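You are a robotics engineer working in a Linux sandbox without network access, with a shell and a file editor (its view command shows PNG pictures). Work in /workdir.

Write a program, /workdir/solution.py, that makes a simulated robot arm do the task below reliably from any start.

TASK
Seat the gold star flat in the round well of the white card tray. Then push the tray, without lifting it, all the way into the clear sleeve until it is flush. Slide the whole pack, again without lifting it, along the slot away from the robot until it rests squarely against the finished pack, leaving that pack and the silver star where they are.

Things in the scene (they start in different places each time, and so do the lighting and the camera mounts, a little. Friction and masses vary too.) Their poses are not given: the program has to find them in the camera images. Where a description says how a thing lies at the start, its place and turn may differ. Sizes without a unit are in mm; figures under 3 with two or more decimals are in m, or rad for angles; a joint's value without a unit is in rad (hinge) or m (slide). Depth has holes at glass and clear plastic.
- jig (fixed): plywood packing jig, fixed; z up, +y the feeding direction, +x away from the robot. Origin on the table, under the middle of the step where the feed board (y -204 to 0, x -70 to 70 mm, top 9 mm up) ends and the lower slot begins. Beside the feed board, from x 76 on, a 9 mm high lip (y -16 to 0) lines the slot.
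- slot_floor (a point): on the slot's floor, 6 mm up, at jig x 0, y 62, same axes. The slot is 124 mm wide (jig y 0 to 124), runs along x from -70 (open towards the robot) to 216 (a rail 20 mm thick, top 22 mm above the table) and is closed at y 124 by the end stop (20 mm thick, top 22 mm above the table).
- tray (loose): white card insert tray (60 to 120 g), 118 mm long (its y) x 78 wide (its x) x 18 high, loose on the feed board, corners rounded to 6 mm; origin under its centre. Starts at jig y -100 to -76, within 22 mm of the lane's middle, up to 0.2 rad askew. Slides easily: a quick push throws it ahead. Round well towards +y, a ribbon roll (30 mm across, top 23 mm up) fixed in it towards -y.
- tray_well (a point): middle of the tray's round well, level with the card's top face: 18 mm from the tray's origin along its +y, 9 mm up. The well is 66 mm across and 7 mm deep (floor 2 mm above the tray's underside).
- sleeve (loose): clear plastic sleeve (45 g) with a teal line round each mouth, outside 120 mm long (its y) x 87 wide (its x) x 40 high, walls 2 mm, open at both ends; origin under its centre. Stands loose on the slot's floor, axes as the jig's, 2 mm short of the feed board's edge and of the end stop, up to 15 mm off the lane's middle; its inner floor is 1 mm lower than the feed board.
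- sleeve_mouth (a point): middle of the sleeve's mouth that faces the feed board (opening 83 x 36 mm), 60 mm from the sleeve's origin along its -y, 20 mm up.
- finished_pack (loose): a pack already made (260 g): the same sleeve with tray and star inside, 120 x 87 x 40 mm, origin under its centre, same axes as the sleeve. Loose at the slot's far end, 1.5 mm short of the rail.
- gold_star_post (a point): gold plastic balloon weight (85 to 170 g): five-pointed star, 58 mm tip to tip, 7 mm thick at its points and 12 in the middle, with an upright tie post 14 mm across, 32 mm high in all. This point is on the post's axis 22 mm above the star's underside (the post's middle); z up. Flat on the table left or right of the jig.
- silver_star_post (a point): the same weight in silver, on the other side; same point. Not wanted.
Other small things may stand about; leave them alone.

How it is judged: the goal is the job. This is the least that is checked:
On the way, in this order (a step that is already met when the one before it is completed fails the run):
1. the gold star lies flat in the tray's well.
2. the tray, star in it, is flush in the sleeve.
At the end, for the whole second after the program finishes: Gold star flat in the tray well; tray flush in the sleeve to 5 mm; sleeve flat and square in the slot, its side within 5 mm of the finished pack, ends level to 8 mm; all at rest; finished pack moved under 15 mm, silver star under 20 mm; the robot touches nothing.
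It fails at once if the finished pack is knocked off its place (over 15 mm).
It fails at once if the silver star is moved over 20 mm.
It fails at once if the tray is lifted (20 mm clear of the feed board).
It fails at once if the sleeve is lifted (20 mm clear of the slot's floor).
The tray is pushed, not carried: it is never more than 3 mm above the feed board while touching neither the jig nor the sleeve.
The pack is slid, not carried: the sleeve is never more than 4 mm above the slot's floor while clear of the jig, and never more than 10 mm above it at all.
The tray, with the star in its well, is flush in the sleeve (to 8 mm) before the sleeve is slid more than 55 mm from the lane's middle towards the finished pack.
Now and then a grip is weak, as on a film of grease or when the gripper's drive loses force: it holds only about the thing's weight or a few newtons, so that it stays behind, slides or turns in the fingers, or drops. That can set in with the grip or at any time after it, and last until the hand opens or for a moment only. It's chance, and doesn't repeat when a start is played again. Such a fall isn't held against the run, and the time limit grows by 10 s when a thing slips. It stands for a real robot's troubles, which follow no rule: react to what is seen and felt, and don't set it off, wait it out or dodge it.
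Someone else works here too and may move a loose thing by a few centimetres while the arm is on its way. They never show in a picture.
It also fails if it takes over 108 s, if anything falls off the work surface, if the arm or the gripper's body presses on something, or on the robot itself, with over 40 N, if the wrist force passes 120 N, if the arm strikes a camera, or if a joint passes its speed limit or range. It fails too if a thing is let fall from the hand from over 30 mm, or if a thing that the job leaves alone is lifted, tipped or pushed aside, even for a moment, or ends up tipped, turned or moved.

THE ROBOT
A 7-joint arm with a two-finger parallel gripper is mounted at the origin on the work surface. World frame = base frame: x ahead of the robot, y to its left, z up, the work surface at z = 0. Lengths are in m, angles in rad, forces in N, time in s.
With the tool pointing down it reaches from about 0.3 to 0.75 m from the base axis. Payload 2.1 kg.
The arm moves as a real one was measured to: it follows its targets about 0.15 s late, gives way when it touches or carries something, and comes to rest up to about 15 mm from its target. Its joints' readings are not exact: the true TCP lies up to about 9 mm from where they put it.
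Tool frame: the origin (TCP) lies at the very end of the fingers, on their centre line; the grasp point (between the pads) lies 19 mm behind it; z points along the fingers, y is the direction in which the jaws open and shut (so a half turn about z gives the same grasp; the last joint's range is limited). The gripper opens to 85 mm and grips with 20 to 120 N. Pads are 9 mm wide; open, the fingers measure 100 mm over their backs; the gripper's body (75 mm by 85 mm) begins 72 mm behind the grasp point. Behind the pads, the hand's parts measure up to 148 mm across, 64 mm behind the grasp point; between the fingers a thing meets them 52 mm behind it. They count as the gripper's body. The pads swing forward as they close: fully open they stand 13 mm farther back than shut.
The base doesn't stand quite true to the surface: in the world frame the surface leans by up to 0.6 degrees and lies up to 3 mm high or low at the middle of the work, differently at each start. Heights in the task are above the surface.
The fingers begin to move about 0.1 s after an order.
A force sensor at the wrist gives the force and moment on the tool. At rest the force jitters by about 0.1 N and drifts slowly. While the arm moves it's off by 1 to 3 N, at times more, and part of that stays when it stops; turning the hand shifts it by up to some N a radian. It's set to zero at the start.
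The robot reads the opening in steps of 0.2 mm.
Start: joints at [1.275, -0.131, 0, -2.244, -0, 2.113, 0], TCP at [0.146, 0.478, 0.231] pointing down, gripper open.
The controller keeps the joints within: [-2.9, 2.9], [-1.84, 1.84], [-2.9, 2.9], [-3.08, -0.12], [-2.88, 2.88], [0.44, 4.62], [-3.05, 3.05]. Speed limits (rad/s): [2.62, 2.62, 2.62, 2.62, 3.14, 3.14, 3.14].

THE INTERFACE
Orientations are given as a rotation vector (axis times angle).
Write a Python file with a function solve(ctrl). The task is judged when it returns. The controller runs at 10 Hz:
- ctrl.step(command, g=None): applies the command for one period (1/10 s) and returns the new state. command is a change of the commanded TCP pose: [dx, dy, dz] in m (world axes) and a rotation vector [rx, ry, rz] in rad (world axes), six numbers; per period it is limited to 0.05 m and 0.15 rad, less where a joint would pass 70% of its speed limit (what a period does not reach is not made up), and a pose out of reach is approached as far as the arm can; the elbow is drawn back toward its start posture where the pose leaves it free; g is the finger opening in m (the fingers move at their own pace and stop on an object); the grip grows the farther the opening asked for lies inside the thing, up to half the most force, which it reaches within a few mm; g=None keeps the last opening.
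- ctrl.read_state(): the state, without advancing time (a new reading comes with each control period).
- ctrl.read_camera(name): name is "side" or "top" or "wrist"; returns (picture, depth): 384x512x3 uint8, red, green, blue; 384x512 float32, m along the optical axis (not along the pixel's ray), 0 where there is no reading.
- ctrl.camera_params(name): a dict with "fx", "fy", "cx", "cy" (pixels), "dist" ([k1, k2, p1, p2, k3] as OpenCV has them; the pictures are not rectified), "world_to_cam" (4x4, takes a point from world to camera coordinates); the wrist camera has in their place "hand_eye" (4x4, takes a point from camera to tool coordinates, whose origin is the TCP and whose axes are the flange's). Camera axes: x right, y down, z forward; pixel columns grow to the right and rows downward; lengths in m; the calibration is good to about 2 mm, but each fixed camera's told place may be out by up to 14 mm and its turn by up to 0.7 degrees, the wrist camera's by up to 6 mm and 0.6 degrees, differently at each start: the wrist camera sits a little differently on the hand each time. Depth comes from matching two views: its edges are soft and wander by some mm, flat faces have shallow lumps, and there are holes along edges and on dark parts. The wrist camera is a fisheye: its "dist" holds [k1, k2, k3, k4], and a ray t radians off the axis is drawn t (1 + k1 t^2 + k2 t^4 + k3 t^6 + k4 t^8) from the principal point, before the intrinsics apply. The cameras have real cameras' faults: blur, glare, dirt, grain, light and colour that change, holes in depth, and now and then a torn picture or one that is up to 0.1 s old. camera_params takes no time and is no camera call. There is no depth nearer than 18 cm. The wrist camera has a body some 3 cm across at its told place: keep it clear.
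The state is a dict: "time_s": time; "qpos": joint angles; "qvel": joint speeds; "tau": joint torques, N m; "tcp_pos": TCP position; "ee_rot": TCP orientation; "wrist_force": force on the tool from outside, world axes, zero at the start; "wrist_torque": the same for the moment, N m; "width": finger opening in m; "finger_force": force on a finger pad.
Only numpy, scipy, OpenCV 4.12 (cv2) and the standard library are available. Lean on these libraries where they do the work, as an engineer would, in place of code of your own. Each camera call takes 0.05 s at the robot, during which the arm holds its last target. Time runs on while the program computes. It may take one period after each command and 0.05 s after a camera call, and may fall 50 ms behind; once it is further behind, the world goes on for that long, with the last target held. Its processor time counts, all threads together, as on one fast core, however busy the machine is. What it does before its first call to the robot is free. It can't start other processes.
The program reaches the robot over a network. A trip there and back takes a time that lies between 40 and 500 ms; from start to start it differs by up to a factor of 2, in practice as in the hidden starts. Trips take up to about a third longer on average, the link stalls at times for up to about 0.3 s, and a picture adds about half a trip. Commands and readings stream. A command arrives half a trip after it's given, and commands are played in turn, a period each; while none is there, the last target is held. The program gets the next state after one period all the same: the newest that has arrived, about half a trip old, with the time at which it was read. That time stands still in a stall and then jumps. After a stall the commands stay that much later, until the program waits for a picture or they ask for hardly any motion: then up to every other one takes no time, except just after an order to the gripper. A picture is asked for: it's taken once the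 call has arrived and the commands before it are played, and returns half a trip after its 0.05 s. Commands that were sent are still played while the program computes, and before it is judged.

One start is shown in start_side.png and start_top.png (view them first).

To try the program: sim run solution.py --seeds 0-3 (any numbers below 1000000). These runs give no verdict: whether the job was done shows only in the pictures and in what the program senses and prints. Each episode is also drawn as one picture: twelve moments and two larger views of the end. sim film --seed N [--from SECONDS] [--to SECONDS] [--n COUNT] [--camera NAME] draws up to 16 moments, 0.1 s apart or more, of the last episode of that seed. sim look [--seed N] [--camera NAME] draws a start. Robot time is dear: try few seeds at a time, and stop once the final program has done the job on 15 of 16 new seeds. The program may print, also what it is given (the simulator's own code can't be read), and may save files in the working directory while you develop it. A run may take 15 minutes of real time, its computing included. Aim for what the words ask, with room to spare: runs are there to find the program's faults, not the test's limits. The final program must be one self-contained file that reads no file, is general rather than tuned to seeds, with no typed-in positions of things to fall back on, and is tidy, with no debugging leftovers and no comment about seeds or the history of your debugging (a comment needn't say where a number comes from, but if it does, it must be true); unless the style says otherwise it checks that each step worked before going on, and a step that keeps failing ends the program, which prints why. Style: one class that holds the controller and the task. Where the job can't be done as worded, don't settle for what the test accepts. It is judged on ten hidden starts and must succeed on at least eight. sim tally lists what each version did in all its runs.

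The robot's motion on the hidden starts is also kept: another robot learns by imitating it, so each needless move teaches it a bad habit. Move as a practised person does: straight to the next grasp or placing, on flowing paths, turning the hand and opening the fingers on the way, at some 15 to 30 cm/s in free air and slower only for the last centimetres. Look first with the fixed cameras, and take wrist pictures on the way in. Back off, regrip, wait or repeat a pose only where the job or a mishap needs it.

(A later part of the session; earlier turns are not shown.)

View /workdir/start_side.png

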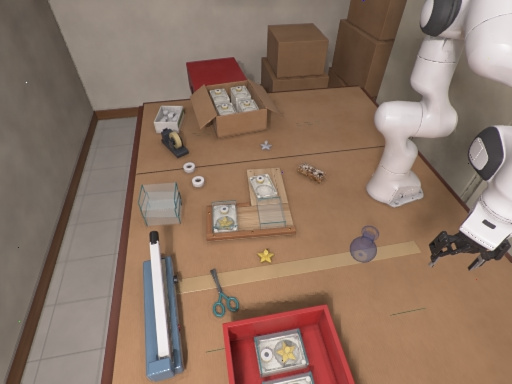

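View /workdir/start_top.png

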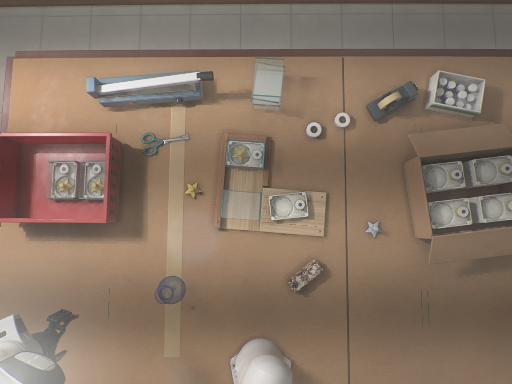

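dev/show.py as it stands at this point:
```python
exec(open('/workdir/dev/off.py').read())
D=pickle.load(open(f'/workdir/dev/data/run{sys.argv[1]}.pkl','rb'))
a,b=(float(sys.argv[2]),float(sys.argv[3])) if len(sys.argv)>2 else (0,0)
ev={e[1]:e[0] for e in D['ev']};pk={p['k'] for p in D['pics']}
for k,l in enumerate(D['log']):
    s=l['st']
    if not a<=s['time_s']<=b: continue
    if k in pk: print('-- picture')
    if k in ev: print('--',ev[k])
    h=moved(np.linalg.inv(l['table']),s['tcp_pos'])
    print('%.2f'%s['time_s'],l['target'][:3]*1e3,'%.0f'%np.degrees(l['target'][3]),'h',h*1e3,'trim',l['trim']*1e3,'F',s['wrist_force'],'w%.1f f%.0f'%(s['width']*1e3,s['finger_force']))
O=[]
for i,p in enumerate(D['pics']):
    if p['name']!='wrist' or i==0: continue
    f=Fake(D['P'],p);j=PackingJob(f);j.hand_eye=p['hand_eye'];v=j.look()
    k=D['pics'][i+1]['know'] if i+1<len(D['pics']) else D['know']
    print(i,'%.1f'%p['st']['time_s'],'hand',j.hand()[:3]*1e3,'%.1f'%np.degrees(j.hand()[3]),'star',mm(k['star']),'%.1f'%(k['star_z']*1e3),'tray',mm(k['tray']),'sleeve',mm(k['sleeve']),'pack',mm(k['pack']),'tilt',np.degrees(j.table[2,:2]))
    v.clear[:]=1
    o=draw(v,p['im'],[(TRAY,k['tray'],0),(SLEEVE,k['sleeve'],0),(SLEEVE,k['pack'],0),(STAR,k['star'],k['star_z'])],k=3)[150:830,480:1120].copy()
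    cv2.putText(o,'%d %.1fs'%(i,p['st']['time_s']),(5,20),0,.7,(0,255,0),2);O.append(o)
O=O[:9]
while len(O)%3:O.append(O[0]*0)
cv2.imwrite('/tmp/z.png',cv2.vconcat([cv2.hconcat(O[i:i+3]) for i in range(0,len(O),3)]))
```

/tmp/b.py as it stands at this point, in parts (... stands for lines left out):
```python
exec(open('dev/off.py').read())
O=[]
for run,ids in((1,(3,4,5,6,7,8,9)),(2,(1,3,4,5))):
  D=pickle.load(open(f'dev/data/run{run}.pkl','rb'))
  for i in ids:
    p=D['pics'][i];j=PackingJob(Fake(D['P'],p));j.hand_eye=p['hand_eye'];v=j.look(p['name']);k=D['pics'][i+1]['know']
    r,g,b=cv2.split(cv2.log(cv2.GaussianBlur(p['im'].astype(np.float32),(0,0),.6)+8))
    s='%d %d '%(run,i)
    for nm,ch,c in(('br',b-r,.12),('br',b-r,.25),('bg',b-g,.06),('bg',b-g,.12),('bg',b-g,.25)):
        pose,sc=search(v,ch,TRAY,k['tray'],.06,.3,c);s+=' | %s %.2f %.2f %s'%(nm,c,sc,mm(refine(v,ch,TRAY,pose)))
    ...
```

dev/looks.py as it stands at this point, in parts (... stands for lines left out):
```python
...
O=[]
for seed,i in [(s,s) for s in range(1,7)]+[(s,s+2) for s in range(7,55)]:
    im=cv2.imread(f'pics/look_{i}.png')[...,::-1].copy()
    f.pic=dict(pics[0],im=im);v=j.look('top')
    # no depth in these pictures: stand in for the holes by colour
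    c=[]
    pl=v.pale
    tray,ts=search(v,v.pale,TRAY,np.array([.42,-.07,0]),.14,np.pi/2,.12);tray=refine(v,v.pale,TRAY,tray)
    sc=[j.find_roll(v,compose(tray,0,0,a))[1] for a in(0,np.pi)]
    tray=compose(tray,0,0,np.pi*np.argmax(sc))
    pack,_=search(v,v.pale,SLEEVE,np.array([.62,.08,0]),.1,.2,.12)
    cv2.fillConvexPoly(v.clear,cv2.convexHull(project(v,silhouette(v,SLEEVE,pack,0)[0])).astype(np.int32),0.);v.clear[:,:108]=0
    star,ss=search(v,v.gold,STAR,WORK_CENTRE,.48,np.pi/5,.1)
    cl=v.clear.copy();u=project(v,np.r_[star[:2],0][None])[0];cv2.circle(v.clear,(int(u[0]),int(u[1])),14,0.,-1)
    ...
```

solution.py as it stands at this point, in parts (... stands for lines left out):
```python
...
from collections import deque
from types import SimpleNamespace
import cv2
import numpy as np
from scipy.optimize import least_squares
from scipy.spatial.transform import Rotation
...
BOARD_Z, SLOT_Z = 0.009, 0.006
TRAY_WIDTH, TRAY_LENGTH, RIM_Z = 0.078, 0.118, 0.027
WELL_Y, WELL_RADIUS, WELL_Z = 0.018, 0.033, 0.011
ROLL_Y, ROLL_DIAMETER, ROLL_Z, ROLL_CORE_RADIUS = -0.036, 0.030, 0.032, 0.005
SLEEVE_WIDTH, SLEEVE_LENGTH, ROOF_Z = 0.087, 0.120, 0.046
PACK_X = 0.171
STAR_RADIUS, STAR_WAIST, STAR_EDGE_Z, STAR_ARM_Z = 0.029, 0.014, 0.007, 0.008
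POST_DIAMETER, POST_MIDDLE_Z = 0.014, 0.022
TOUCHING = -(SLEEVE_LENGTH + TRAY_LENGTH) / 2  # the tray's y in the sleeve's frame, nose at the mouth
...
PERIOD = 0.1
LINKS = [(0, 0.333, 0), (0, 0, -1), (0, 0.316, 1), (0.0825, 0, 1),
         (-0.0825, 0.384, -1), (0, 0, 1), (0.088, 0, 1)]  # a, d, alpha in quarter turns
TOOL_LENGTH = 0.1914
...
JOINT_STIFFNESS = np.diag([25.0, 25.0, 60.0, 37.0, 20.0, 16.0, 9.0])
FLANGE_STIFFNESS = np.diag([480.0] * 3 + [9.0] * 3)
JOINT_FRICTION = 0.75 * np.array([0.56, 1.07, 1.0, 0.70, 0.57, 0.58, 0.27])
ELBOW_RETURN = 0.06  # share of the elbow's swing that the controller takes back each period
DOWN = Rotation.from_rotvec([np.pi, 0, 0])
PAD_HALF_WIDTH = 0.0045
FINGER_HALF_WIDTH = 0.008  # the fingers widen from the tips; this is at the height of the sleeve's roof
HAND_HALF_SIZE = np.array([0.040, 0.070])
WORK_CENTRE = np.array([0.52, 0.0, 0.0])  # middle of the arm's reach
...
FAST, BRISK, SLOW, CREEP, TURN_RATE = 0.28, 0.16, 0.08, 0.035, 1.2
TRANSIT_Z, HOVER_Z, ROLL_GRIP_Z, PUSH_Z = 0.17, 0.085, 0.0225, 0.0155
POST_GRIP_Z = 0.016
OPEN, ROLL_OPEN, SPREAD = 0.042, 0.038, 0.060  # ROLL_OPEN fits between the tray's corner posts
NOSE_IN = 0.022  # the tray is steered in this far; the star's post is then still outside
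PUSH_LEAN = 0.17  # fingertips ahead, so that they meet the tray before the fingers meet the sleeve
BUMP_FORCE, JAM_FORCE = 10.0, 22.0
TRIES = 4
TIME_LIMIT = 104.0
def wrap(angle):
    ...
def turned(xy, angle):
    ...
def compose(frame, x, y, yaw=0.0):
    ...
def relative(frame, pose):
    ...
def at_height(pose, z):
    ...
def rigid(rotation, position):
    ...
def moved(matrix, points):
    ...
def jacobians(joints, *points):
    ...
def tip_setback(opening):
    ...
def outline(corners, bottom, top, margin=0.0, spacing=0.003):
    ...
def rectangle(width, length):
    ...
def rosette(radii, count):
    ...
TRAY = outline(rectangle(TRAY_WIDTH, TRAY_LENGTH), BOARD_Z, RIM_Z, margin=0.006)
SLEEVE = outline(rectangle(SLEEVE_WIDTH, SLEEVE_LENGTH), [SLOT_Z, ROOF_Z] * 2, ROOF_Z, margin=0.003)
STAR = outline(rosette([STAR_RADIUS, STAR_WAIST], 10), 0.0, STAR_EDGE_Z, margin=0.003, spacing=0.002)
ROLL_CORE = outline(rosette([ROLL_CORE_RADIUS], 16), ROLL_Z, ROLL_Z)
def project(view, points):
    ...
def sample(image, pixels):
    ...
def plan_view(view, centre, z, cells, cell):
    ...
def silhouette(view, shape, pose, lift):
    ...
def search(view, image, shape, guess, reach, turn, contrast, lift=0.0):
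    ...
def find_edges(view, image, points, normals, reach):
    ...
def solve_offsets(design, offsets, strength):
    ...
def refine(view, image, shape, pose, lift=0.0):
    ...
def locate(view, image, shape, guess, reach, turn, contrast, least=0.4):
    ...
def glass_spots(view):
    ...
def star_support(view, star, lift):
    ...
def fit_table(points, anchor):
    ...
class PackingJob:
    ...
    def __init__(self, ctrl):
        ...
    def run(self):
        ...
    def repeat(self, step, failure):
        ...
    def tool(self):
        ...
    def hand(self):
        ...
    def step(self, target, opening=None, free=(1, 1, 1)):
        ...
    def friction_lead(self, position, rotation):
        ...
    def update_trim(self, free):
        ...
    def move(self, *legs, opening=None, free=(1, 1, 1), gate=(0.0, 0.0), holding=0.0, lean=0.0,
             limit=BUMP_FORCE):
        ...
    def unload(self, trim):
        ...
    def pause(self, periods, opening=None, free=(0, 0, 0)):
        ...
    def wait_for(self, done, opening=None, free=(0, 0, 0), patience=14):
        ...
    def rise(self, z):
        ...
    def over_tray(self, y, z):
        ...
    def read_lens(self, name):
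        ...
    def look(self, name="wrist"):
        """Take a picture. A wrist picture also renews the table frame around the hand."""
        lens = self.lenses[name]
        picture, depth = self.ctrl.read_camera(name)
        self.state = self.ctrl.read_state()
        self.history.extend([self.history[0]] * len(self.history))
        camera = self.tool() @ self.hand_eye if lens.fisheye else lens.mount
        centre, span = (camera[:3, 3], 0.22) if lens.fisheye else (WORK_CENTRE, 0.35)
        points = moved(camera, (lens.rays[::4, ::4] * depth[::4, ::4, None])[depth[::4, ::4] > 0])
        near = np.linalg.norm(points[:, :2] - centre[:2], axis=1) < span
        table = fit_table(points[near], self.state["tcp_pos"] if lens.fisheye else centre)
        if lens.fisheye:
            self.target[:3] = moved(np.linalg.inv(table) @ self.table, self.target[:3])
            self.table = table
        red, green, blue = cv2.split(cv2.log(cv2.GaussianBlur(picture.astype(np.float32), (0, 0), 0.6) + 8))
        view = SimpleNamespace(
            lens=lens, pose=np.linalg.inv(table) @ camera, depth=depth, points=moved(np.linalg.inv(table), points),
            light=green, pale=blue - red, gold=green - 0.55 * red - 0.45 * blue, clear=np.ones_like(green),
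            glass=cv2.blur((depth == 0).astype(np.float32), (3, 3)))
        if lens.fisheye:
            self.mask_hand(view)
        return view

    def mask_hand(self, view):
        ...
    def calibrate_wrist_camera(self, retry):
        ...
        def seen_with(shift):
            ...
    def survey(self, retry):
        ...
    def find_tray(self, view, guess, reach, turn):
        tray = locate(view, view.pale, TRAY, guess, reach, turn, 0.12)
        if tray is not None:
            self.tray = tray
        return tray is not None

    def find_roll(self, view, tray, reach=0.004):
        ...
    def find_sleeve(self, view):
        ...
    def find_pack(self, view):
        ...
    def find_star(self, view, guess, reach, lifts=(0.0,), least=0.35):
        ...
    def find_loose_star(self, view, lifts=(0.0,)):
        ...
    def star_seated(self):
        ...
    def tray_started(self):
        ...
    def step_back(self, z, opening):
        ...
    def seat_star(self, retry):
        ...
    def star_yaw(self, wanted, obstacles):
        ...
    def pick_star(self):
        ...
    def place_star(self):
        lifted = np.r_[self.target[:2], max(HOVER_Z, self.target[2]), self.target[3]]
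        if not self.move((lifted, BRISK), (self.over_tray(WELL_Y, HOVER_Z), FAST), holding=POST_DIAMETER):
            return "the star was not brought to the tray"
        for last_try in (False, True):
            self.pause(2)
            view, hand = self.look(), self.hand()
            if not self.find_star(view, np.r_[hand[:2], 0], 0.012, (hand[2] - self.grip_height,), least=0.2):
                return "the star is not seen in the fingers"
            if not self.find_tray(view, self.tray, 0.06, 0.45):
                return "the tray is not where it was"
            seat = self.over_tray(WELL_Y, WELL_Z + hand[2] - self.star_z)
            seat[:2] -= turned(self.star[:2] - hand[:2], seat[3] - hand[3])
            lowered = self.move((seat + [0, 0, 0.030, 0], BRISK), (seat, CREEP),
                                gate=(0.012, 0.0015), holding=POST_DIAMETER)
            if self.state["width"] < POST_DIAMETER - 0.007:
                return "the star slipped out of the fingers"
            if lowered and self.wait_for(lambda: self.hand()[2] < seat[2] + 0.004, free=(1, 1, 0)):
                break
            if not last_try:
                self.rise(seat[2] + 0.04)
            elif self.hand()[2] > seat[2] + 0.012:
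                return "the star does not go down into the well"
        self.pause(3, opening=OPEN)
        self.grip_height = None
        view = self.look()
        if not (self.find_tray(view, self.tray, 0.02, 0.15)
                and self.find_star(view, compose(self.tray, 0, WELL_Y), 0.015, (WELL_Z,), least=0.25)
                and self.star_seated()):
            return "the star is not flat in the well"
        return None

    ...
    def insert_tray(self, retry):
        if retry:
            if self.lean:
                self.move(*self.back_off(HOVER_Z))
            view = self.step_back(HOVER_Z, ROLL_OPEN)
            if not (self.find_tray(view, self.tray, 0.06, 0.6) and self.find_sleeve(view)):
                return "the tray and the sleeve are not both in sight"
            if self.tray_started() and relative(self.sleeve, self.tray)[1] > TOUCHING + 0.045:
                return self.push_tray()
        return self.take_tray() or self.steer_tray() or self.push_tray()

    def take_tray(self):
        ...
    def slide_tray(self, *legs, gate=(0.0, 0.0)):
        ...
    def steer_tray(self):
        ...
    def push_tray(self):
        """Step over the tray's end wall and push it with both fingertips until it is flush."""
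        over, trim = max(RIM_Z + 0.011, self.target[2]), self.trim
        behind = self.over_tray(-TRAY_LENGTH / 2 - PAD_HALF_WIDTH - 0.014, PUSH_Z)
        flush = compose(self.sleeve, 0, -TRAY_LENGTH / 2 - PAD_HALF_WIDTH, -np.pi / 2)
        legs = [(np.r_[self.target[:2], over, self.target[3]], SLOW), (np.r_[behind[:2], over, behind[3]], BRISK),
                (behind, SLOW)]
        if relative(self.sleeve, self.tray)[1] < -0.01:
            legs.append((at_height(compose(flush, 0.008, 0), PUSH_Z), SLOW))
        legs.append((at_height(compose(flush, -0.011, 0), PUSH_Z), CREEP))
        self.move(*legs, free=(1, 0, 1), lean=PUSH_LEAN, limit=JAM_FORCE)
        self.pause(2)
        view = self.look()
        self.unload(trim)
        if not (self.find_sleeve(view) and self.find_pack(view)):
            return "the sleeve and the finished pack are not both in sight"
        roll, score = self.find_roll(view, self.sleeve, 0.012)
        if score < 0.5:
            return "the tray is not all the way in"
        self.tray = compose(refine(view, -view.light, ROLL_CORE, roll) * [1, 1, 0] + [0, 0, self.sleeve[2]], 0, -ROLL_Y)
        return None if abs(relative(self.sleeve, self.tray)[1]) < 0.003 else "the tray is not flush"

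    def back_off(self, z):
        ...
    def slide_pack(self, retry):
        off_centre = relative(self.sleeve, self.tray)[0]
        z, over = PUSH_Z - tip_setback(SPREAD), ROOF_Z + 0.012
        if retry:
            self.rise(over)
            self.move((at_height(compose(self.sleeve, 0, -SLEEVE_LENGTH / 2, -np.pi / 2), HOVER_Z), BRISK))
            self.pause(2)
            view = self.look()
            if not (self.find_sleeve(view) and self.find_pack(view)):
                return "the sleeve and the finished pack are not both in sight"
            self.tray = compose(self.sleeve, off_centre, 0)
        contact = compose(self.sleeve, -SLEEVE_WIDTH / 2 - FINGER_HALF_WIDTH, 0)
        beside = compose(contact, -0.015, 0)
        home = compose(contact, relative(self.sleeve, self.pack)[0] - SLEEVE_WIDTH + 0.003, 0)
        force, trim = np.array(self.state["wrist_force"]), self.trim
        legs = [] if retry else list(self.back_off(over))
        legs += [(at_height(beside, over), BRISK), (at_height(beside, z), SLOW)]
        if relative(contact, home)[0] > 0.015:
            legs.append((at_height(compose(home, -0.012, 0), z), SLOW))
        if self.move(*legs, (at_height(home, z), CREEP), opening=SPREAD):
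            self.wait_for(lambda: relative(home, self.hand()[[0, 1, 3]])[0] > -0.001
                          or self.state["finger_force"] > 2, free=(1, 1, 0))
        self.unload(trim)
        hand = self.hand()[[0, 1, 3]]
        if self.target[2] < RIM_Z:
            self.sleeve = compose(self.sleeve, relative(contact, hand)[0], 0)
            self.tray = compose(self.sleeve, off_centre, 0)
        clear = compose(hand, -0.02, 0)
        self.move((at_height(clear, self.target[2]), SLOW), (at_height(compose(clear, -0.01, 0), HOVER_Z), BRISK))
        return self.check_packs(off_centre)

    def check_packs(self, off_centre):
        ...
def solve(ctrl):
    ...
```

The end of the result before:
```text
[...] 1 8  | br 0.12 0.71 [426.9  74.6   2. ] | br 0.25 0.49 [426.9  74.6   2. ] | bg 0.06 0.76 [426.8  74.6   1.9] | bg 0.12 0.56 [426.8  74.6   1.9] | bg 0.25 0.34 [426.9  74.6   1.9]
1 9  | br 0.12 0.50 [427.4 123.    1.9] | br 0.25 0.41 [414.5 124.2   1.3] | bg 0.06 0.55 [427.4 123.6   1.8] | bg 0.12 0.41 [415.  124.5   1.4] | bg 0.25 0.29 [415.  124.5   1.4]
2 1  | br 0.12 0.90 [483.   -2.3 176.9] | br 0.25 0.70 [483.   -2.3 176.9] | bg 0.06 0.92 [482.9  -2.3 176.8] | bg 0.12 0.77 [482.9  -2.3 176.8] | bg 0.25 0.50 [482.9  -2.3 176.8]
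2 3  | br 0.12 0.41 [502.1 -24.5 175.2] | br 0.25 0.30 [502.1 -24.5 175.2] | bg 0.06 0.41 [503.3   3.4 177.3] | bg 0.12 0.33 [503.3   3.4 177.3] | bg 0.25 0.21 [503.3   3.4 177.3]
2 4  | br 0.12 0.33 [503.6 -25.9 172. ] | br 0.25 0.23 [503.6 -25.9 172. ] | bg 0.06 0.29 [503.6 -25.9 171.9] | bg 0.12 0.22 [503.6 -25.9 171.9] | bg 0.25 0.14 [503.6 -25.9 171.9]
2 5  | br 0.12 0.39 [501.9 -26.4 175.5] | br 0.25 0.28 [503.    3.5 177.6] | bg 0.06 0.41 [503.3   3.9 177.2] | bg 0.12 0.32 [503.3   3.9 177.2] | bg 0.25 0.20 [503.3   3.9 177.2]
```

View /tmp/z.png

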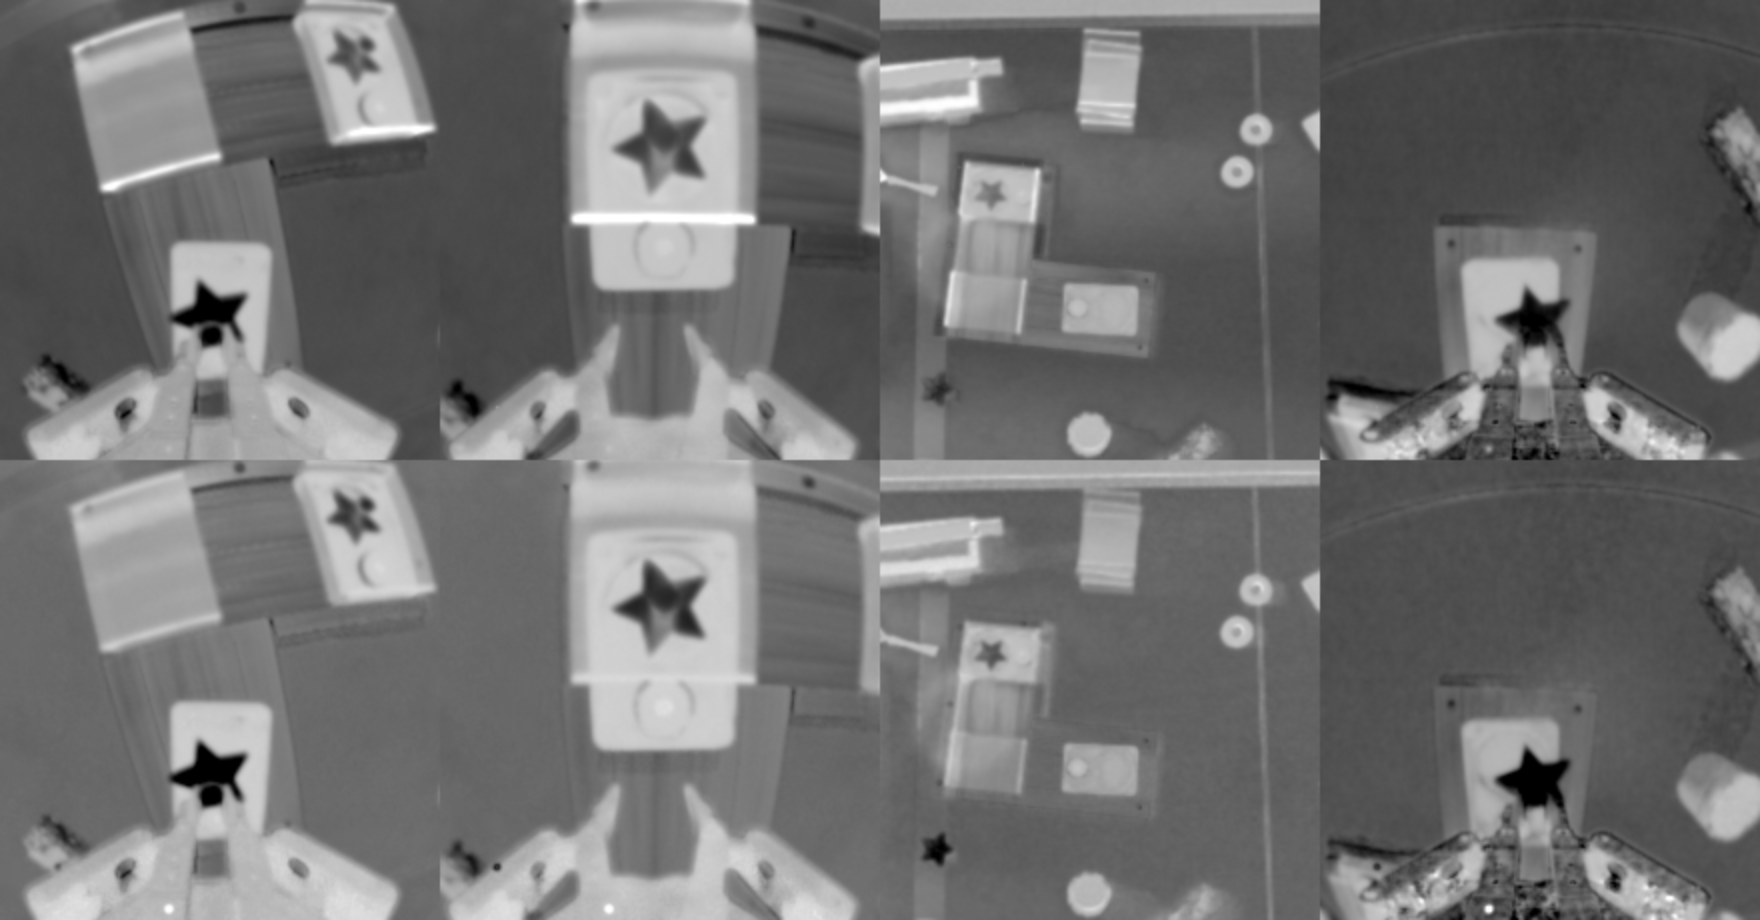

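```bash
cd /workdir; python3 - <<'E'
s=open('solution.py').read()
def rep(a,b):
    global s
    assert s.count(a)==1,(s.count(a),a)
    s=s.replace(a,b)
rep('''        tray = locate(view, view.pale, TRAY, guess, reach, turn, 0.12)
        if tray is not None:
            self.tray = tray
        return tray is not None
''','''        """Find the tray by the edges that rise from the wood's colour all the way to white."""
        pixels = plan_view(view, guess[:2], RIM_Z, 60, 0.004)
        around = sample(view.white, pixels)[sample(view.clear, pixels) > 0.9]
        if not around.size:
            return False
        wood, card = np.percentile(around, [25, 97])
        tray, score = search(view, np.maximum(view.white, np.float32(wood + card) / 2), TRAY, guess, reach, turn,
                             0.12 * max(card - wood, 0.1))
        if score < 0.25:
            return False
        self.tray = refine(view, view.white, TRAY, tray)
        return True

    def find_tray_inside(self, view):
        """Find a tray that is mostly in the sleeve by its ribbon roll."""
        roll, score = self.find_roll(view, compose(self.sleeve, 0, -0.02), 0.03)
        x, y, _ = relative(self.sleeve, refine(view, -view.light, ROLL_CORE, roll))
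        if score < 0.7 or abs(x) > 0.006:
            return False
        self.tray = compose(self.sleeve, x, y - ROLL_Y)
        return True
''')
rep("pale=blue - red, gold","pale=blue - red, white=blue - green, gold")
rep('''        roll, score = self.find_roll(view, self.sleeve, 0.012)
        if score < 0.5:
            return "the tray is not all the way in"
        self.tray = compose(refine(view, -view.light, ROLL_CORE, roll) * [1, 1, 0] + [0, 0, self.sleeve[2]], 0, -ROLL_Y)
        return None if abs(relative(self.sleeve, self.tray)[1]) < 0.003 else "the tray is not flush"
''','''        if not self.find_tray_inside(view) or abs(relative(self.sleeve, self.tray)[1]) > 0.003:
            return "the tray is not flush"
        print("flush",relative(self.sleeve, self.tray)*1e3)
        return None
''')
rep('''            if not (self.find_tray(view, self.tray, 0.06, 0.6) and self.find_sleeve(view)):
''','''            if not (self.find_sleeve(view)
                    and (self.find_tray_inside(view) or self.find_tray(view, self.tray, 0.06, 0.6))):
''')
rep("(self.over_tray(WELL_Y, HOVER_Z), FAST)","(self.over_tray(WELL_Y - 0.008, HOVER_Z), FAST)")
open('solution.py','w').write(s)
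E
cat > /tmp/b.py <<'E'
exec(open('dev/off.py').read())
os_=S.search
def sp(*a,**k):
    r=os_(*a,**k);print('%.2f'%r[1],end=' ');return r
S.search=sp
for run,ids in((0,(1,3,4)),(1,(1,3,4,5,6,7,8,9)),(2,(1,3,4,5,6,7))):
  D=pickle.load(open(f'dev/data/run{run}.pkl','rb'))
  for i in ids:
    p=D['pics'][i];j=PackingJob(Fake(D['P'],p));j.hand_eye=p['hand_eye'];v=j.look(p['name']);k=D['pics'][i+1]['know'] if i+1<len(D['pics']) else D['know']
    print(run,i,end=' ');print(j.find_tray(v,k['tray'],.06,.45),mm(j.tray),end=' ');j.sleeve=k['sleeve'];print(j.find_tray_inside(v),mm(j.tray))
E
python3 /tmp/b.py
sed -i 's/tray,ts=search(v,v.pale,TRAY,np.array(\[.42,-.07,0\]),.14,np.pi\/2,.12);tray=refine(v,v.pale,TRAY,tray)/t0,ts=search(v,v.pale,TRAY,np.array([.42,-.07,0]),.14,np.pi\/2,.12);ok=j.find_tray(v,t0*[1,1,0]+[.02,-.02,0],.07,np.pi\/2);tray=j.tray;ts=ts if ok and np.hypot(*(tray-t0)[:2])<.003 else 0/' dev/looks.py; python3 dev/looks.py | awk '$3<0.8||$5<0.85'
```

```text
0 1 0.97 True [439.9 -75.1 -13.1] 0.57 False [439.9 -75.1 -13.1]
0 3 0.63 True [442.  -66.9 -13.6] 0.44 False [442.  -66.9 -13.6]
0 4 0.82 True [448.  -56.7 -14.2] 0.55 False [448.  -56.7 -14.2]
1 1 0.97 True [439.9 -74.9 -13.3] 0.58 False [439.9 -74.9 -13.3]
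1 3 0.56 True [442.6 -68.  -13. ] 0.52 False [442.6 -68.  -13. ]
1 4 0.54 True [443.  -67.4 -13.8] 0.43 False [443.  -67.4 -13.8]
1 5 0.48 True [452.3 -27.7 -13.4] 0.52 False [452.3 -27.7 -13.4]
1 6 0.78 True [424.   18.1   1.4] 0.80 False [424.   18.1   1.4]
1 7 0.91 True [428.1  75.4   2. ] 0.96 True [428.5  76.    1.6]
1 8 0.89 True [426.8  74.6   1.9] 0.96 True [427.1  74.8   1.5]
1 9 0.69 True [427.7 114.1   2. ] 0.96 True [428.2 113.4   1.2]
2 1 0.96 True [482.9  -2.3 176.8] 0.58 False [482.9  -2.3 176.8]
2 3 0.46 True [503.3   3.4 177.3] 0.12 False [503.3   3.4 177.3]
2 4 0.30 True [504.2  -0.  176.6] 0.00 False [504.2  -0.  176.6]
2 5 0.44 True [503.3   3.8 177.1] 0.00 False [503.3   3.8 177.1]
2 6 0.43 True [503.7   3.1 177.1] 0.00 False [503.7   3.1 177.1]
2 7 0.44 True [503.1   3.5 177.7] 0.00 False [503.1   3.5 177.7]
```

```bash
cd /workdir; sed -i 's/if score < 0.7 or abs(x) > 0.006/if score < 0.85 or abs(x) > 0.006/' solution.py; python3 dev/mk.py; sim run dev/rec.py --seeds 11; python3 dev/show.py 3 13 60 | awk 'NR%2==0 || /--/ || /hand/'
```

View /tmp/z.png

```text
seed 11: ran (19.77 s, 0.35 s of it while the program computed)
  peaks (forces smoothed over 0.04 s; joint_speed as a share of its limit): {'wrist_N': 7.97, 'joint_speed': 0.56}
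  printed:
    14.1 s: the tray and the sleeve are not both in sight
    16.0 s: the tray and the sleeve are not both in sight
    17.4 s: the tray and the sleeve are not both in sight
    18.3 s: the tray and the sleeve are not both in sight
    Stopped: the tray could not be pushed flush into the sleeve
    run 3 cpu [0.03, 0.21, 0.04, 0.1, 0.05, 0.05, 0.03, 0.03, 0] delay 0.49 handeye [-2.3  3.2  0.8]
seed 11 drawn, picture: /workdir/pics/film_5_11.png
1 run
13.11 [506.1  39.3  22.7] 87 h [505.5  38.   25.2] trim [ 1.7 -1.6  0.6] F [0.  0.1 0.3] w42.0 f0
13.37 [506.1  39.3  22.5] 87 h [506.2  38.   25.2] trim [ 1.7 -1.5  0.7] F [-0.   0.1  0.2] w42.0 f0
13.57 [506.1  39.3  22.5] 87 h [506.1  37.9  23. ] trim [ 1.7 -1.5  0.7] F [-0.2 -0.1  0.2] w42.0 f0
-- picture
14.31 [506.1  39.3  22.4] 87 h [507.1  37.9  22.5] trim [ 1.7 -1.5  0.7] F [-1.   0.1  1.7] w25.6 f59
14.50 [506.1  39.3  23.8] 87 h [507.   38.   22.4] trim [ 1.7 -1.5  0.7] F [-0.4 -0.2 -0.1] w29.2 f0
14.68 [506.1  39.3  39.8] 87 h [506.9  38.7  22.2] trim [ 1.3 -0.9  0.8] F [-0.1 -0.1  0.4] w38.0 f0
14.88 [506.1  39.3  68.6] 87 h [506.9  38.5  22.2] trim [ 1.1 -0.9  0.9] F [0.1 0.1 0.5] w38.0 f0
15.11 [506.1  39.3  83.8] 87 h [509.   38.8  30. ] trim [ 0.8 -0.9  0.9] F [ 0.1 -0.3 -0.9] w38.0 f0
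15.31 [506.1  39.3  85. ] 87 h [511.1  39.2  59. ] trim [ 0.8 -0.9  0.9] F [0.2 0.  0.2] w38.0 f0
-- picture
16.15 [505.5  39.5  84.8] 87 h [506.8  39.5  84.5] trim [ 0.8 -0.9  0.9] F [ 0.4 -0.2  0.3] w38.0 f0
16.32 [505.5  39.5  84.9] 87 h [506.8  39.5  84.5] trim [ 0.8 -0.9  0.9] F [ 0.4 -0.1  0.2] w38.0 f0
16.57 [505.5  39.5  84.9] 87 h [506.8  39.4  84.5] trim [ 0.2 -0.9  1. ] F [ 0.4 -0.2  0.1] w38.0 f0
16.78 [505.5  39.5  85. ] 87 h [506.8  39.4  84.5] trim [-0.1 -0.8  1.1] F [ 0.3 -0.2  0.1] w38.0 f0
16.98 [505.5  39.5  85. ] 87 h [506.6  39.6  84.4] trim [-0.2 -0.8  1.1] F [ 0.4 -0.1  0. ] w38.0 f0
-- picture
17.52 [505.5  39.5  85.1] 87 h [506.3  39.7  84.2] trim [-0.2 -0.8  1.1] F [ 0.1 -0.3  0. ] w38.0 f0
17.74 [505.5  39.5  85.1] 87 h [506.3  39.7  84.2] trim [-0.2 -0.8  1.1] F [ 0.2 -0.3  0. ] w38.0 f0
17.89 [505.5  39.5  85.1] 87 h [506.3  39.7  84.2] trim [-0.2 -0.8  1.1] F [ 0.2 -0.4  0. ] w38.0 f0
2 3.3 hand [355.7 262.7  79.1] 3.5 star [378.3 266.5 -19.1] 0.0 tray [482.8  -2.3 176.9] sleeve [494.9 172.6  -8.6] pack [670.  162.   -8.6] tilt [1.  0.6]
3 8.5 hand [481.6 -11.8  80.1] 86.6 star [481.7 -13.7  -7.1] 62.8 tray [503.5   3.5 177.1] sleeve [494.9 172.6  -8.6] pack [670.  162.   -8.6] tilt [ 0.5 -0.1]
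4 11.8 hand [504.7 -13.   30.3] 87.2 star [503.4 -15.3 208.8] 11.0 tray [504.    3.4 176.8] sleeve [494.9 172.6  -8.6] pack [670.  162.   -8.6] tilt [ 0.5 -0.3]
5 14.1 hand [507.1  37.9  22.5] 86.9 star [503.4 -15.3 208.8] 11.0 tray [504.8  -0.4 176.2] sleeve [494.9 172.6  -8.6] pack [670.  162.   -8.6] tilt [ 0.5 -0.2]
6 16.0 hand [506.8  39.5  84.5] 87.0 star [503.4 -15.3 208.8] 11.0 tray [504.8  -0.4 176.2] sleeve [494.9 172.6  -8.6] pack [670.  162.   -8.6] tilt [ 0.6 -0.2]
7 17.4 hand [506.3  39.7  84.2] 87.0 star [503.4 -15.3 208.8] 11.0 tray [504.8  -0.4 176.2] sleeve [494.9 172.6  -8.6] pack [670.  162.   -8.6] tilt [ 0.6 -0.3]
8 18.3 hand [506.3  39.8  84.2] 87.0 star [503.4 -15.3 208.8] 11.0 tray [504.8  -0.4 176.2] sleeve [494.9 172.6  -8.6] pack [670.  162.   -8.6] tilt [ 0.5 -0.3]
```

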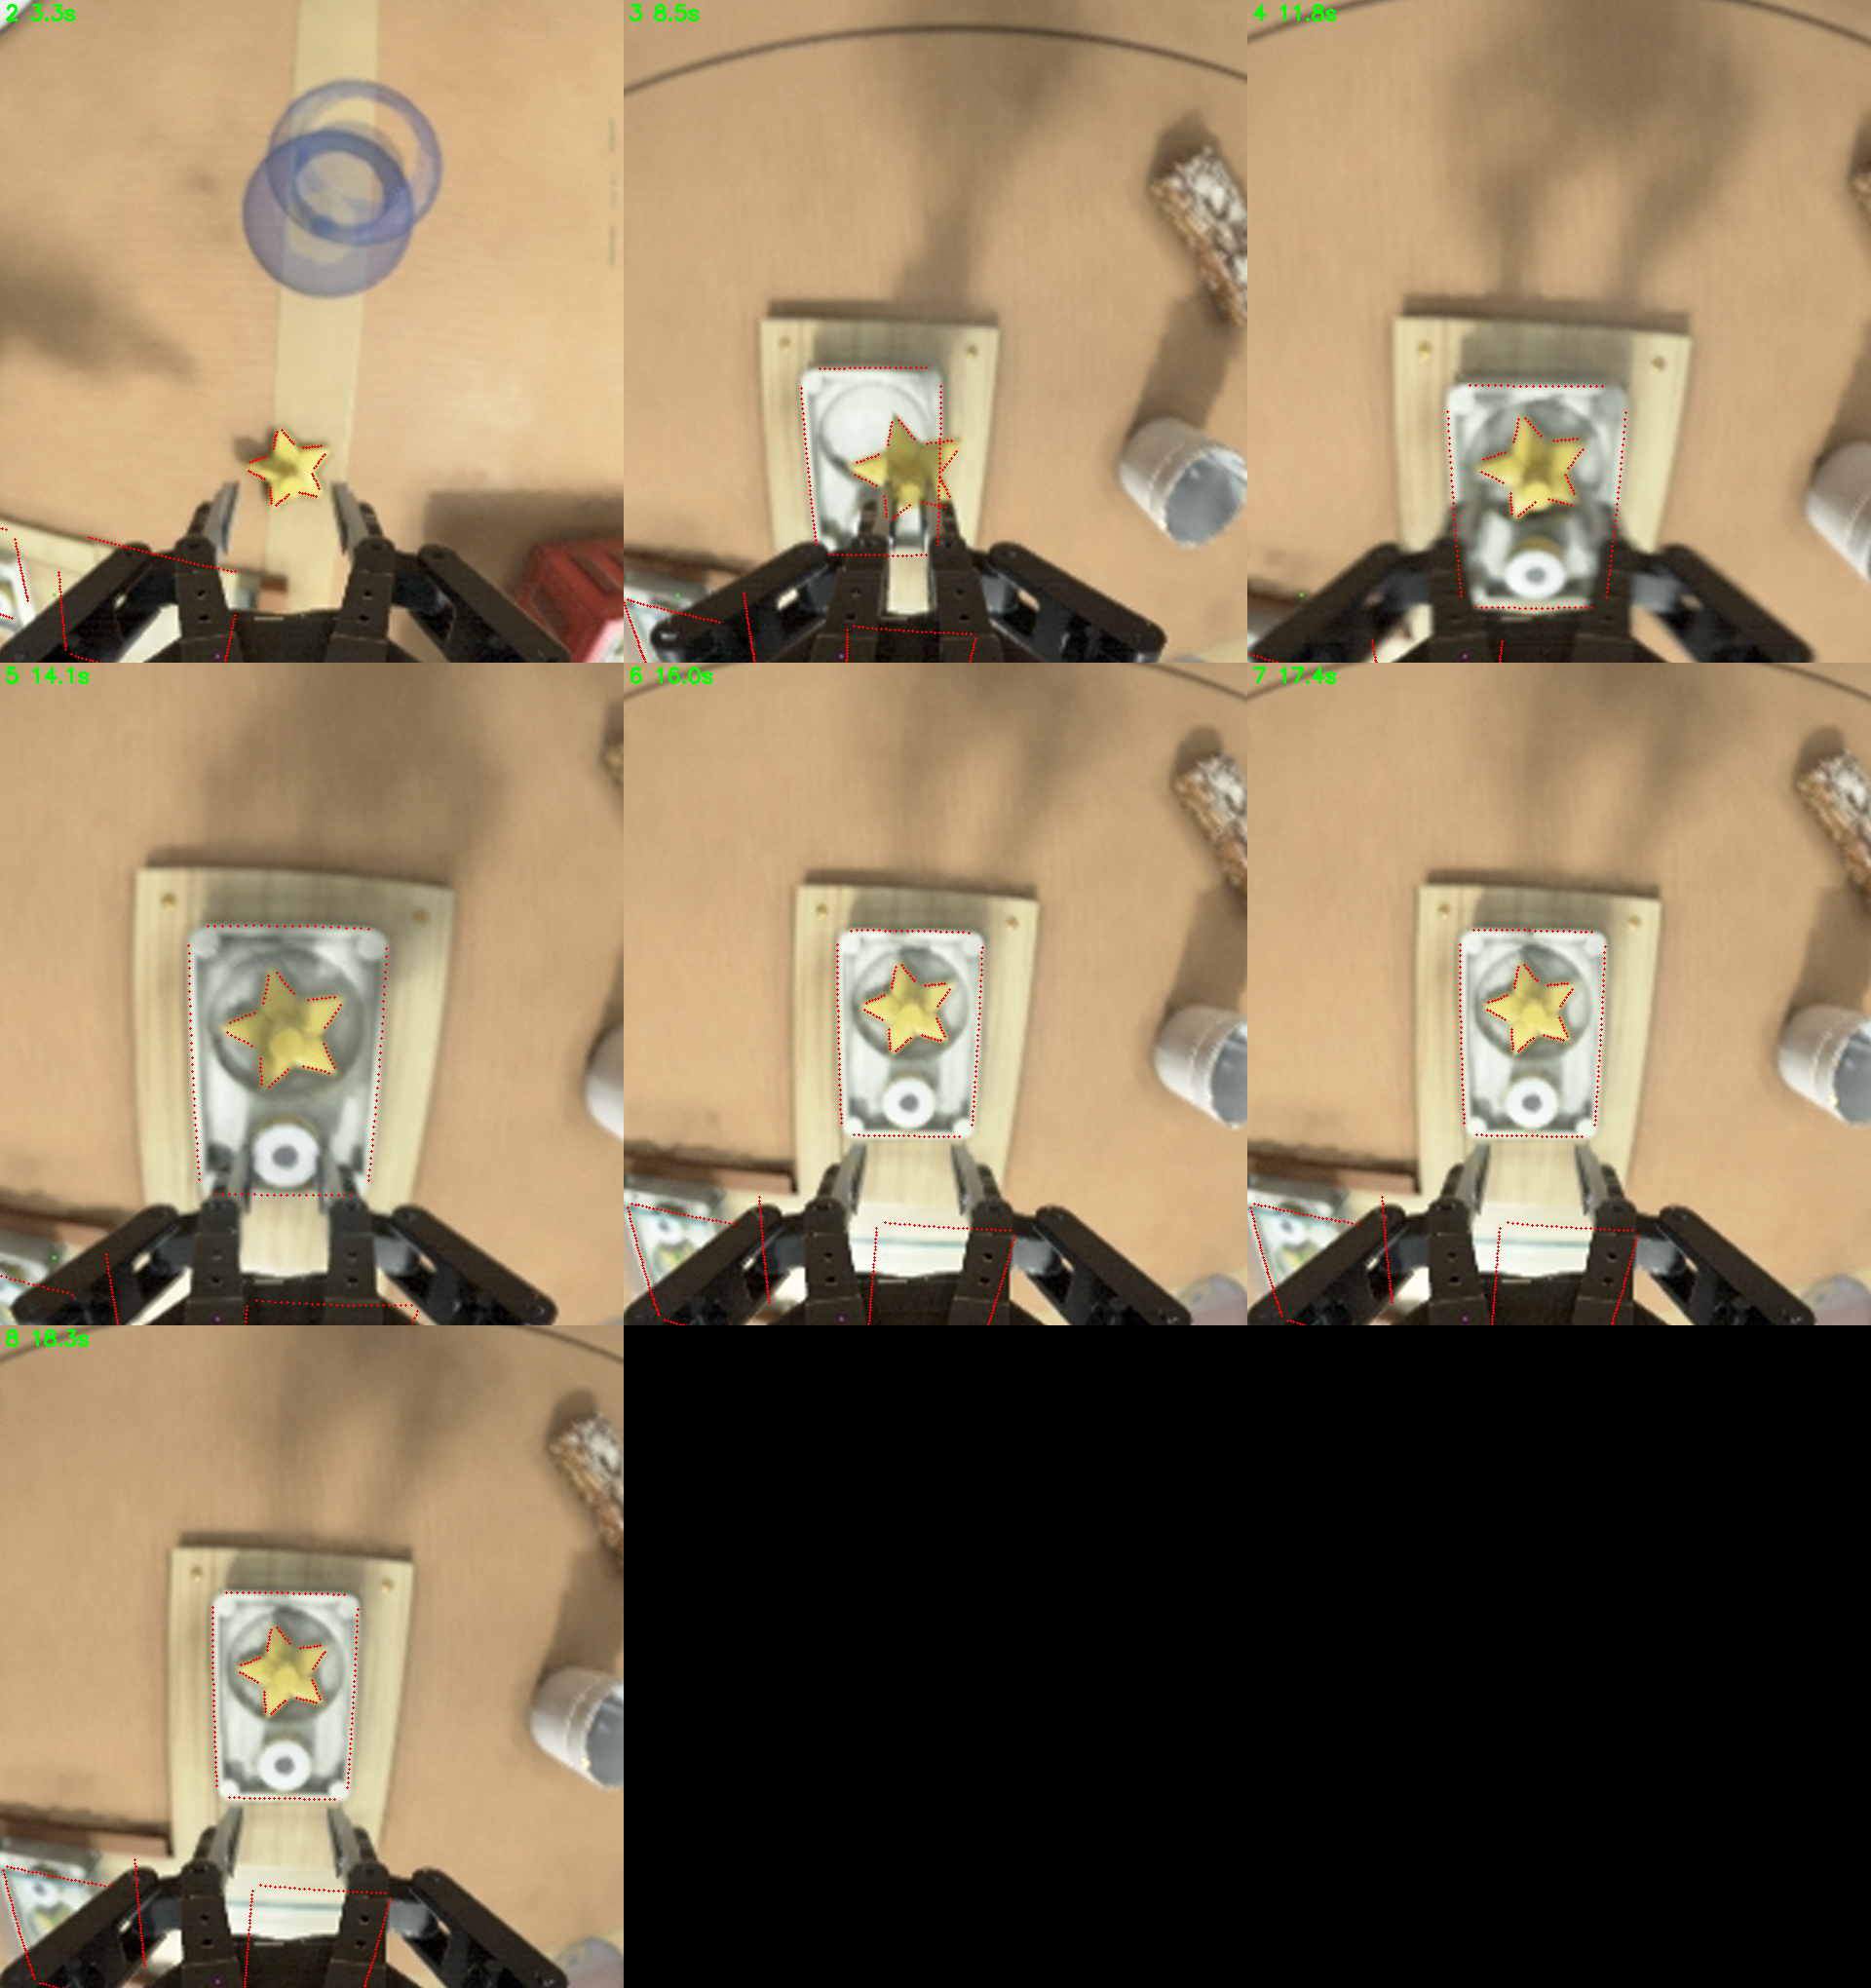

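```bash
cd /workdir; python3 dev/show.py 3 9.5 13.2 | head -40; cat > /tmp/b.py <<'E'
exec(open('dev/off.py').read())
O=[]
for run,ids in((1,(3,4,5)),(3,(3,4,5,6))):
  D=pickle.load(open(f'dev/data/run{run}.pkl','rb'))
  for i in ids:
    p=D['pics'][i];j=PackingJob(Fake(D['P'],p));j.hand_eye=p['hand_eye'];v=j.look(p['name']);k=D['pics'][5]['know']
    j.find_tray(v,k['tray'],.02,.1);t=j.tray
    if i>3:j.find_star(v,compose(t,0,.018),.015,(WELL_Z,),.2)
    r,sc=j.find_roll(v,t,.008)
    pts,n=silhouette(v,TRAY,t,0);o,st=find_edges(v,v.white,pts,np.c_[n,0*n[:,0]],.004)
    sides=[np.round(1e3*np.median(o[(st>20)&(TRAY[:,2:4]@d>.9)]),1) if ((st>20)&(TRAY[:,2:4]@d>.9)).any() else None for d in([1,0],[-1,0],[0,1],[0,-1])]
    print(run,i,mm(t),mm(j.star),'roll %.2f'%sc,mm(relative(t,refine(v,-v.light,ROLL_CORE,r))),*sides,j.hand()[:3]*1e3)
    if run==3:
        o=cv2.remap(p['im'],plan_view(v,np.array([.504,0.]),.027,481,.0003),None,cv2.INTER_CUBIC)[...,::-1].copy()
        for y in(-.059,0,.059):cv2.line(o,(0,int(240+y/.0003)),(480,int(240+y/.0003)),(0,0,255))
        O.append(o)
cv2.imwrite('/tmp/z.png',cv2.hconcat(O))
E
python3 /tmp/b.py
```

View /tmp/z.png

```text
9.60 [502.5 -12.5  40.7] 87 h [499.  -12.   53.3] trim [0.1 0.1 3.2] F [ 0.4  0.2 -1.5] w9.1 f59
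9.70 [502.5 -12.5  40.7] 87 h [499.4 -12.5  47.4] trim [1.  0.2 3.6] F [ 0.1 -0.3 -1.9] w9.1 f59
9.79 [502.5 -12.5  40.7] 87 h [499.4 -12.7  44.1] trim [1.6 0.2 3.7] F [ 0.  -0.2 -1.3] w9.1 f59
9.84 [502.5 -12.5  40.7] 87 h [499.5 -12.7  42.9] trim [2.1 0.2 3.7] F [-0.1 -0.2 -1.2] w9.1 f59
9.98 [502.5 -12.5  40.7] 87 h [499.7 -12.7  40.8] trim [2.4 0.2 3.7] F [-0.1 -0.1 -1.3] w9.1 f59
10.11 [502.5 -12.5  40.7] 87 h [500.4 -12.5  41.1] trim [2.6 0.2 3.7] F [-0.   0.1 -1.1] w9.1 f59
10.19 [502.5 -12.5  40.7] 87 h [501.6 -12.2  41.8] trim [2.5 0.2 3.4] F [ 0.2 -0.4 -1. ] w9.1 f59
10.28 [502.5 -12.5  37.2] 87 h [502.4 -11.9  42.2] trim [2.2 0.1 3.2] F [ 0.3 -0.2 -0.9] w9.1 f59
10.35 [502.5 -12.5  33.9] 87 h [502.7 -11.8  42.2] trim [ 2.1 -0.   2.9] F [ 0.3 -0.1 -1.1] w9.1 f59
10.51 [502.5 -12.5  31. ] 87 h [502.8 -11.5  41.8] trim [ 2.  -0.2  2.7] F [ 0.3  0.  -1.2] w9.1 f59
10.61 [502.5 -12.5  29.2] 87 h [502.6 -11.4  41.4] trim [ 2.  -0.4  2.7] F [ 0.2 -0.1 -1.1] w9.1 f59
10.71 [502.5 -12.5  28.4] 87 h [502.2 -11.1  39.8] trim [ 2.1 -0.5  2.8] F [ 0.1 -0.1 -1.1] w9.1 f59
10.81 [502.5 -12.5  28.3] 87 h [502.  -11.2  36.3] trim [ 2.3 -0.7  3. ] F [ 0.  -0.2 -1.4] w9.1 f59
10.88 [502.5 -12.5  28.3] 87 h [501.7 -11.4  33.2] trim [ 2.4 -0.9  3.1] F [-0.2 -0.3 -1.4] w9.1 f59
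10.99 [502.5 -12.5  28.3] 87 h [501.6 -11.7  29.3] trim [ 2.5 -0.9  3.1] F [ 0.3 -0.2 -1.6] w9.1 f59
11.04 [502.5 -12.5  28.3] 87 h [501.6 -11.5  28.8] trim [ 2.6 -1.   3.1] F [-1.8 -0.5  3.5] w9.1 f60
11.20 [502.5 -12.5  28.3] 87 h [501.9 -11.5  28.9] trim [ 2.6 -1.   3.1] F [-1.2  0.1  1.9] w9.1 f59
11.29 [502.5 -12.5  28.3] 87 h [502.1 -11.9  29. ] trim [ 2.6 -1.   3.1] F [ 0.3 -0.3 -1.2] w9.1 f59
-- picture
-- take_tray
11.87 [503.  -11.8  28.4] 87 h [504.7 -13.   30.2] trim [ 2.6 -1.   3.1] F [ 0.1 -0.2  0.2] w42.0 f0
11.97 [503.2  -8.5  28.4] 87 h [504.7 -13.   30.2] trim [ 2.2 -0.9  2.6] F [ 0.2 -0.3  0.3] w42.0 f0
12.07 [503.6  -1.8  28.2] 87 h [504.7 -13.   30.2] trim [ 1.8 -0.8  2.2] F [ 0.2 -0.2  0.1] w42.0 f0
12.18 [504.1   7.3  28.1] 87 h [504.7 -12.8  30.2] trim [ 1.6 -0.8  1.9] F [ 0.  -0.3  0.2] w42.0 f0
12.25 [504.7  17.3  27.9] 87 h [504.7 -11.8  30.2] trim [ 1.4 -0.8  1.8] F [ 0.1 -0.6  0.2] w42.0 f0
12.38 [505.3  26.6  27.5] 87 h [504.5  -7.2  30. ] trim [ 1.3 -1.1  1.6] F [ 0.  -0.7  0.3] w42.0 f0
12.48 [505.7  33.8  26.5] 87 h [504.4   0.1  29.6] trim [ 1.1 -1.2  1.4] F [-0.2 -0.6  0.3] w42.0 f0
12.57 [506.   37.8  24.9] 87 h [504.4   7.5  29.3] trim [ 1.1 -1.2  1.4] F [-0.1 -0.9 -0. ] w42.0 f0
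12.66 [506.   37.8  24.9] 87 h [504.3  16.6  28.9] trim [ 1.1 -1.2  1.4] F [-0.3 -0.1 -0.4] w42.0 f0
12.78 [506.   37.8  24.9] 87 h [504.3  28.4  28.5] trim [ 1.1 -1.2  1.4] F [0.2 0.3 0.1] w42.0 f0
12.88 [506.   37.8  24.9] 87 h [504.8  34.5  27.9] trim [ 1.5 -1.3  1.1] F [0.1 0.7 0.5] w42.0 f0
12.97 [506.   37.8  24.9] 87 h [505.2  37.9  26.6] trim [ 1.6 -1.5  0.8] F [ 0.2  0.7 -0. ] w42.0 f0
13.03 [506.   39.1  23.5] 87 h [505.4  38.1  25.8] trim [ 1.7 -1.6  0.6] F [ 0.2 -0.7  0.1] w42.0 f0
13.11 [506.1  39.3  22.7] 87 h [505.5  38.   25.2] trim [ 1.7 -1.6  0.6] F [0.  0.1 0.3] w42.0 f0
2 3.3 hand [355.7 262.7  79.1] 3.5 star [378.3 266.5 -19.1] 0.0 tray [482.8  -2.3 176.9] sleeve [494.9 172.6  -8.6] pack [670.  162.   -8.6] tilt [1.  0.6]
3 8.5 hand [481.6 -11.8  80.1] 86.6 star [481.7 -13.7  -7.1] 62.8 tray [503.5   3.5 177.1] sleeve [494.9 172.6  -8.6] pack [670.  162.   -8.6] tilt [ 0.5 -0.1]
4 11.8 hand [504.7 -13.   30.3] 87.2 star [503.4 -15.3 208.8] 11.0 tray [504.    3.4 176.8] sleeve [494.9 172.6  -8.6] pack [670.  162.   -8.6] tilt [ 0.5 -0.3]
5 14.1 hand [507.1  37.9  22.5] 86.9 star [503.4 -15.3 208.8] 11.0 tray [504.8  -0.4 176.2] sleeve [494.9 172.6  -8.6] pack [670.  162.   -8.6] tilt [ 0.5 -0.2]
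6 16.0 hand [506.8  39.5  84.5] 87.0 star [503.4 -15.3 208.8] 11.0 tray [504.8  -0.4 176.2] sleeve [494.9 172.6  -8.6] pack [670.  162.   -8.6] tilt [ 0.6 -0.2]
7 17.4 hand [506.3  39.7  84.2] 87.0 star [503.4 -15.3 208.8] 11.0 tray [504.8  -0.4 176.2] sleeve [494.9 172.6  -8.6] pack [670.  162.   -8.6] tilt [ 0.6 -0.3]
1 3 [442.6 -68.  -13. ] None roll 0.44 [  0.5 -36.9  -0. ] 1.3 1.3 1.4 2.7 [438.9 -54.3  79.7]
1 4 [443.  -67.4 -13.8] [448.4 -51.3 -47.9] roll 0.97 [  1.  -36.7  -0. ] 1.1 1.1 1.1 None [448.3 -53.8  26.1]
1 5 [442.8 -67.9 -13.4] [447.6 -51.6 -48.5] roll 0.97 [  0.2 -36.6   0. ] 1.1 1.1 1.3 2.2 [ 435.2 -102.    23.4]
3 3 [503.6   3.5 177. ] None roll 0.00 [  1.9 -43.4   0. ] 1.2 0.9 0.9 None [481.6 -11.8  80.1]
3 4 [503.8   3.3 177.1] [503.4 -15.  209. ] roll 0.91 [  0.3 -32.1   0. ] 1.1 1.1 1.3 None [504.7 -13.   30.3]
3 5 [504.8  -0.4 176.2] [503.5 -15.5 208.7] roll 0.96 [  0.1 -36.3   0. ] 1.0 0.9 0.9 -3.1 [507.1  37.9  22.5]
3 6 [504.2  -0.1 176.2] [502.8 -15.8 209. ] roll 0.95 [  0.2 -35.7  -0. ] 1.1 1.0 1.4 1.9 [506.8  39.5  84.5]
```

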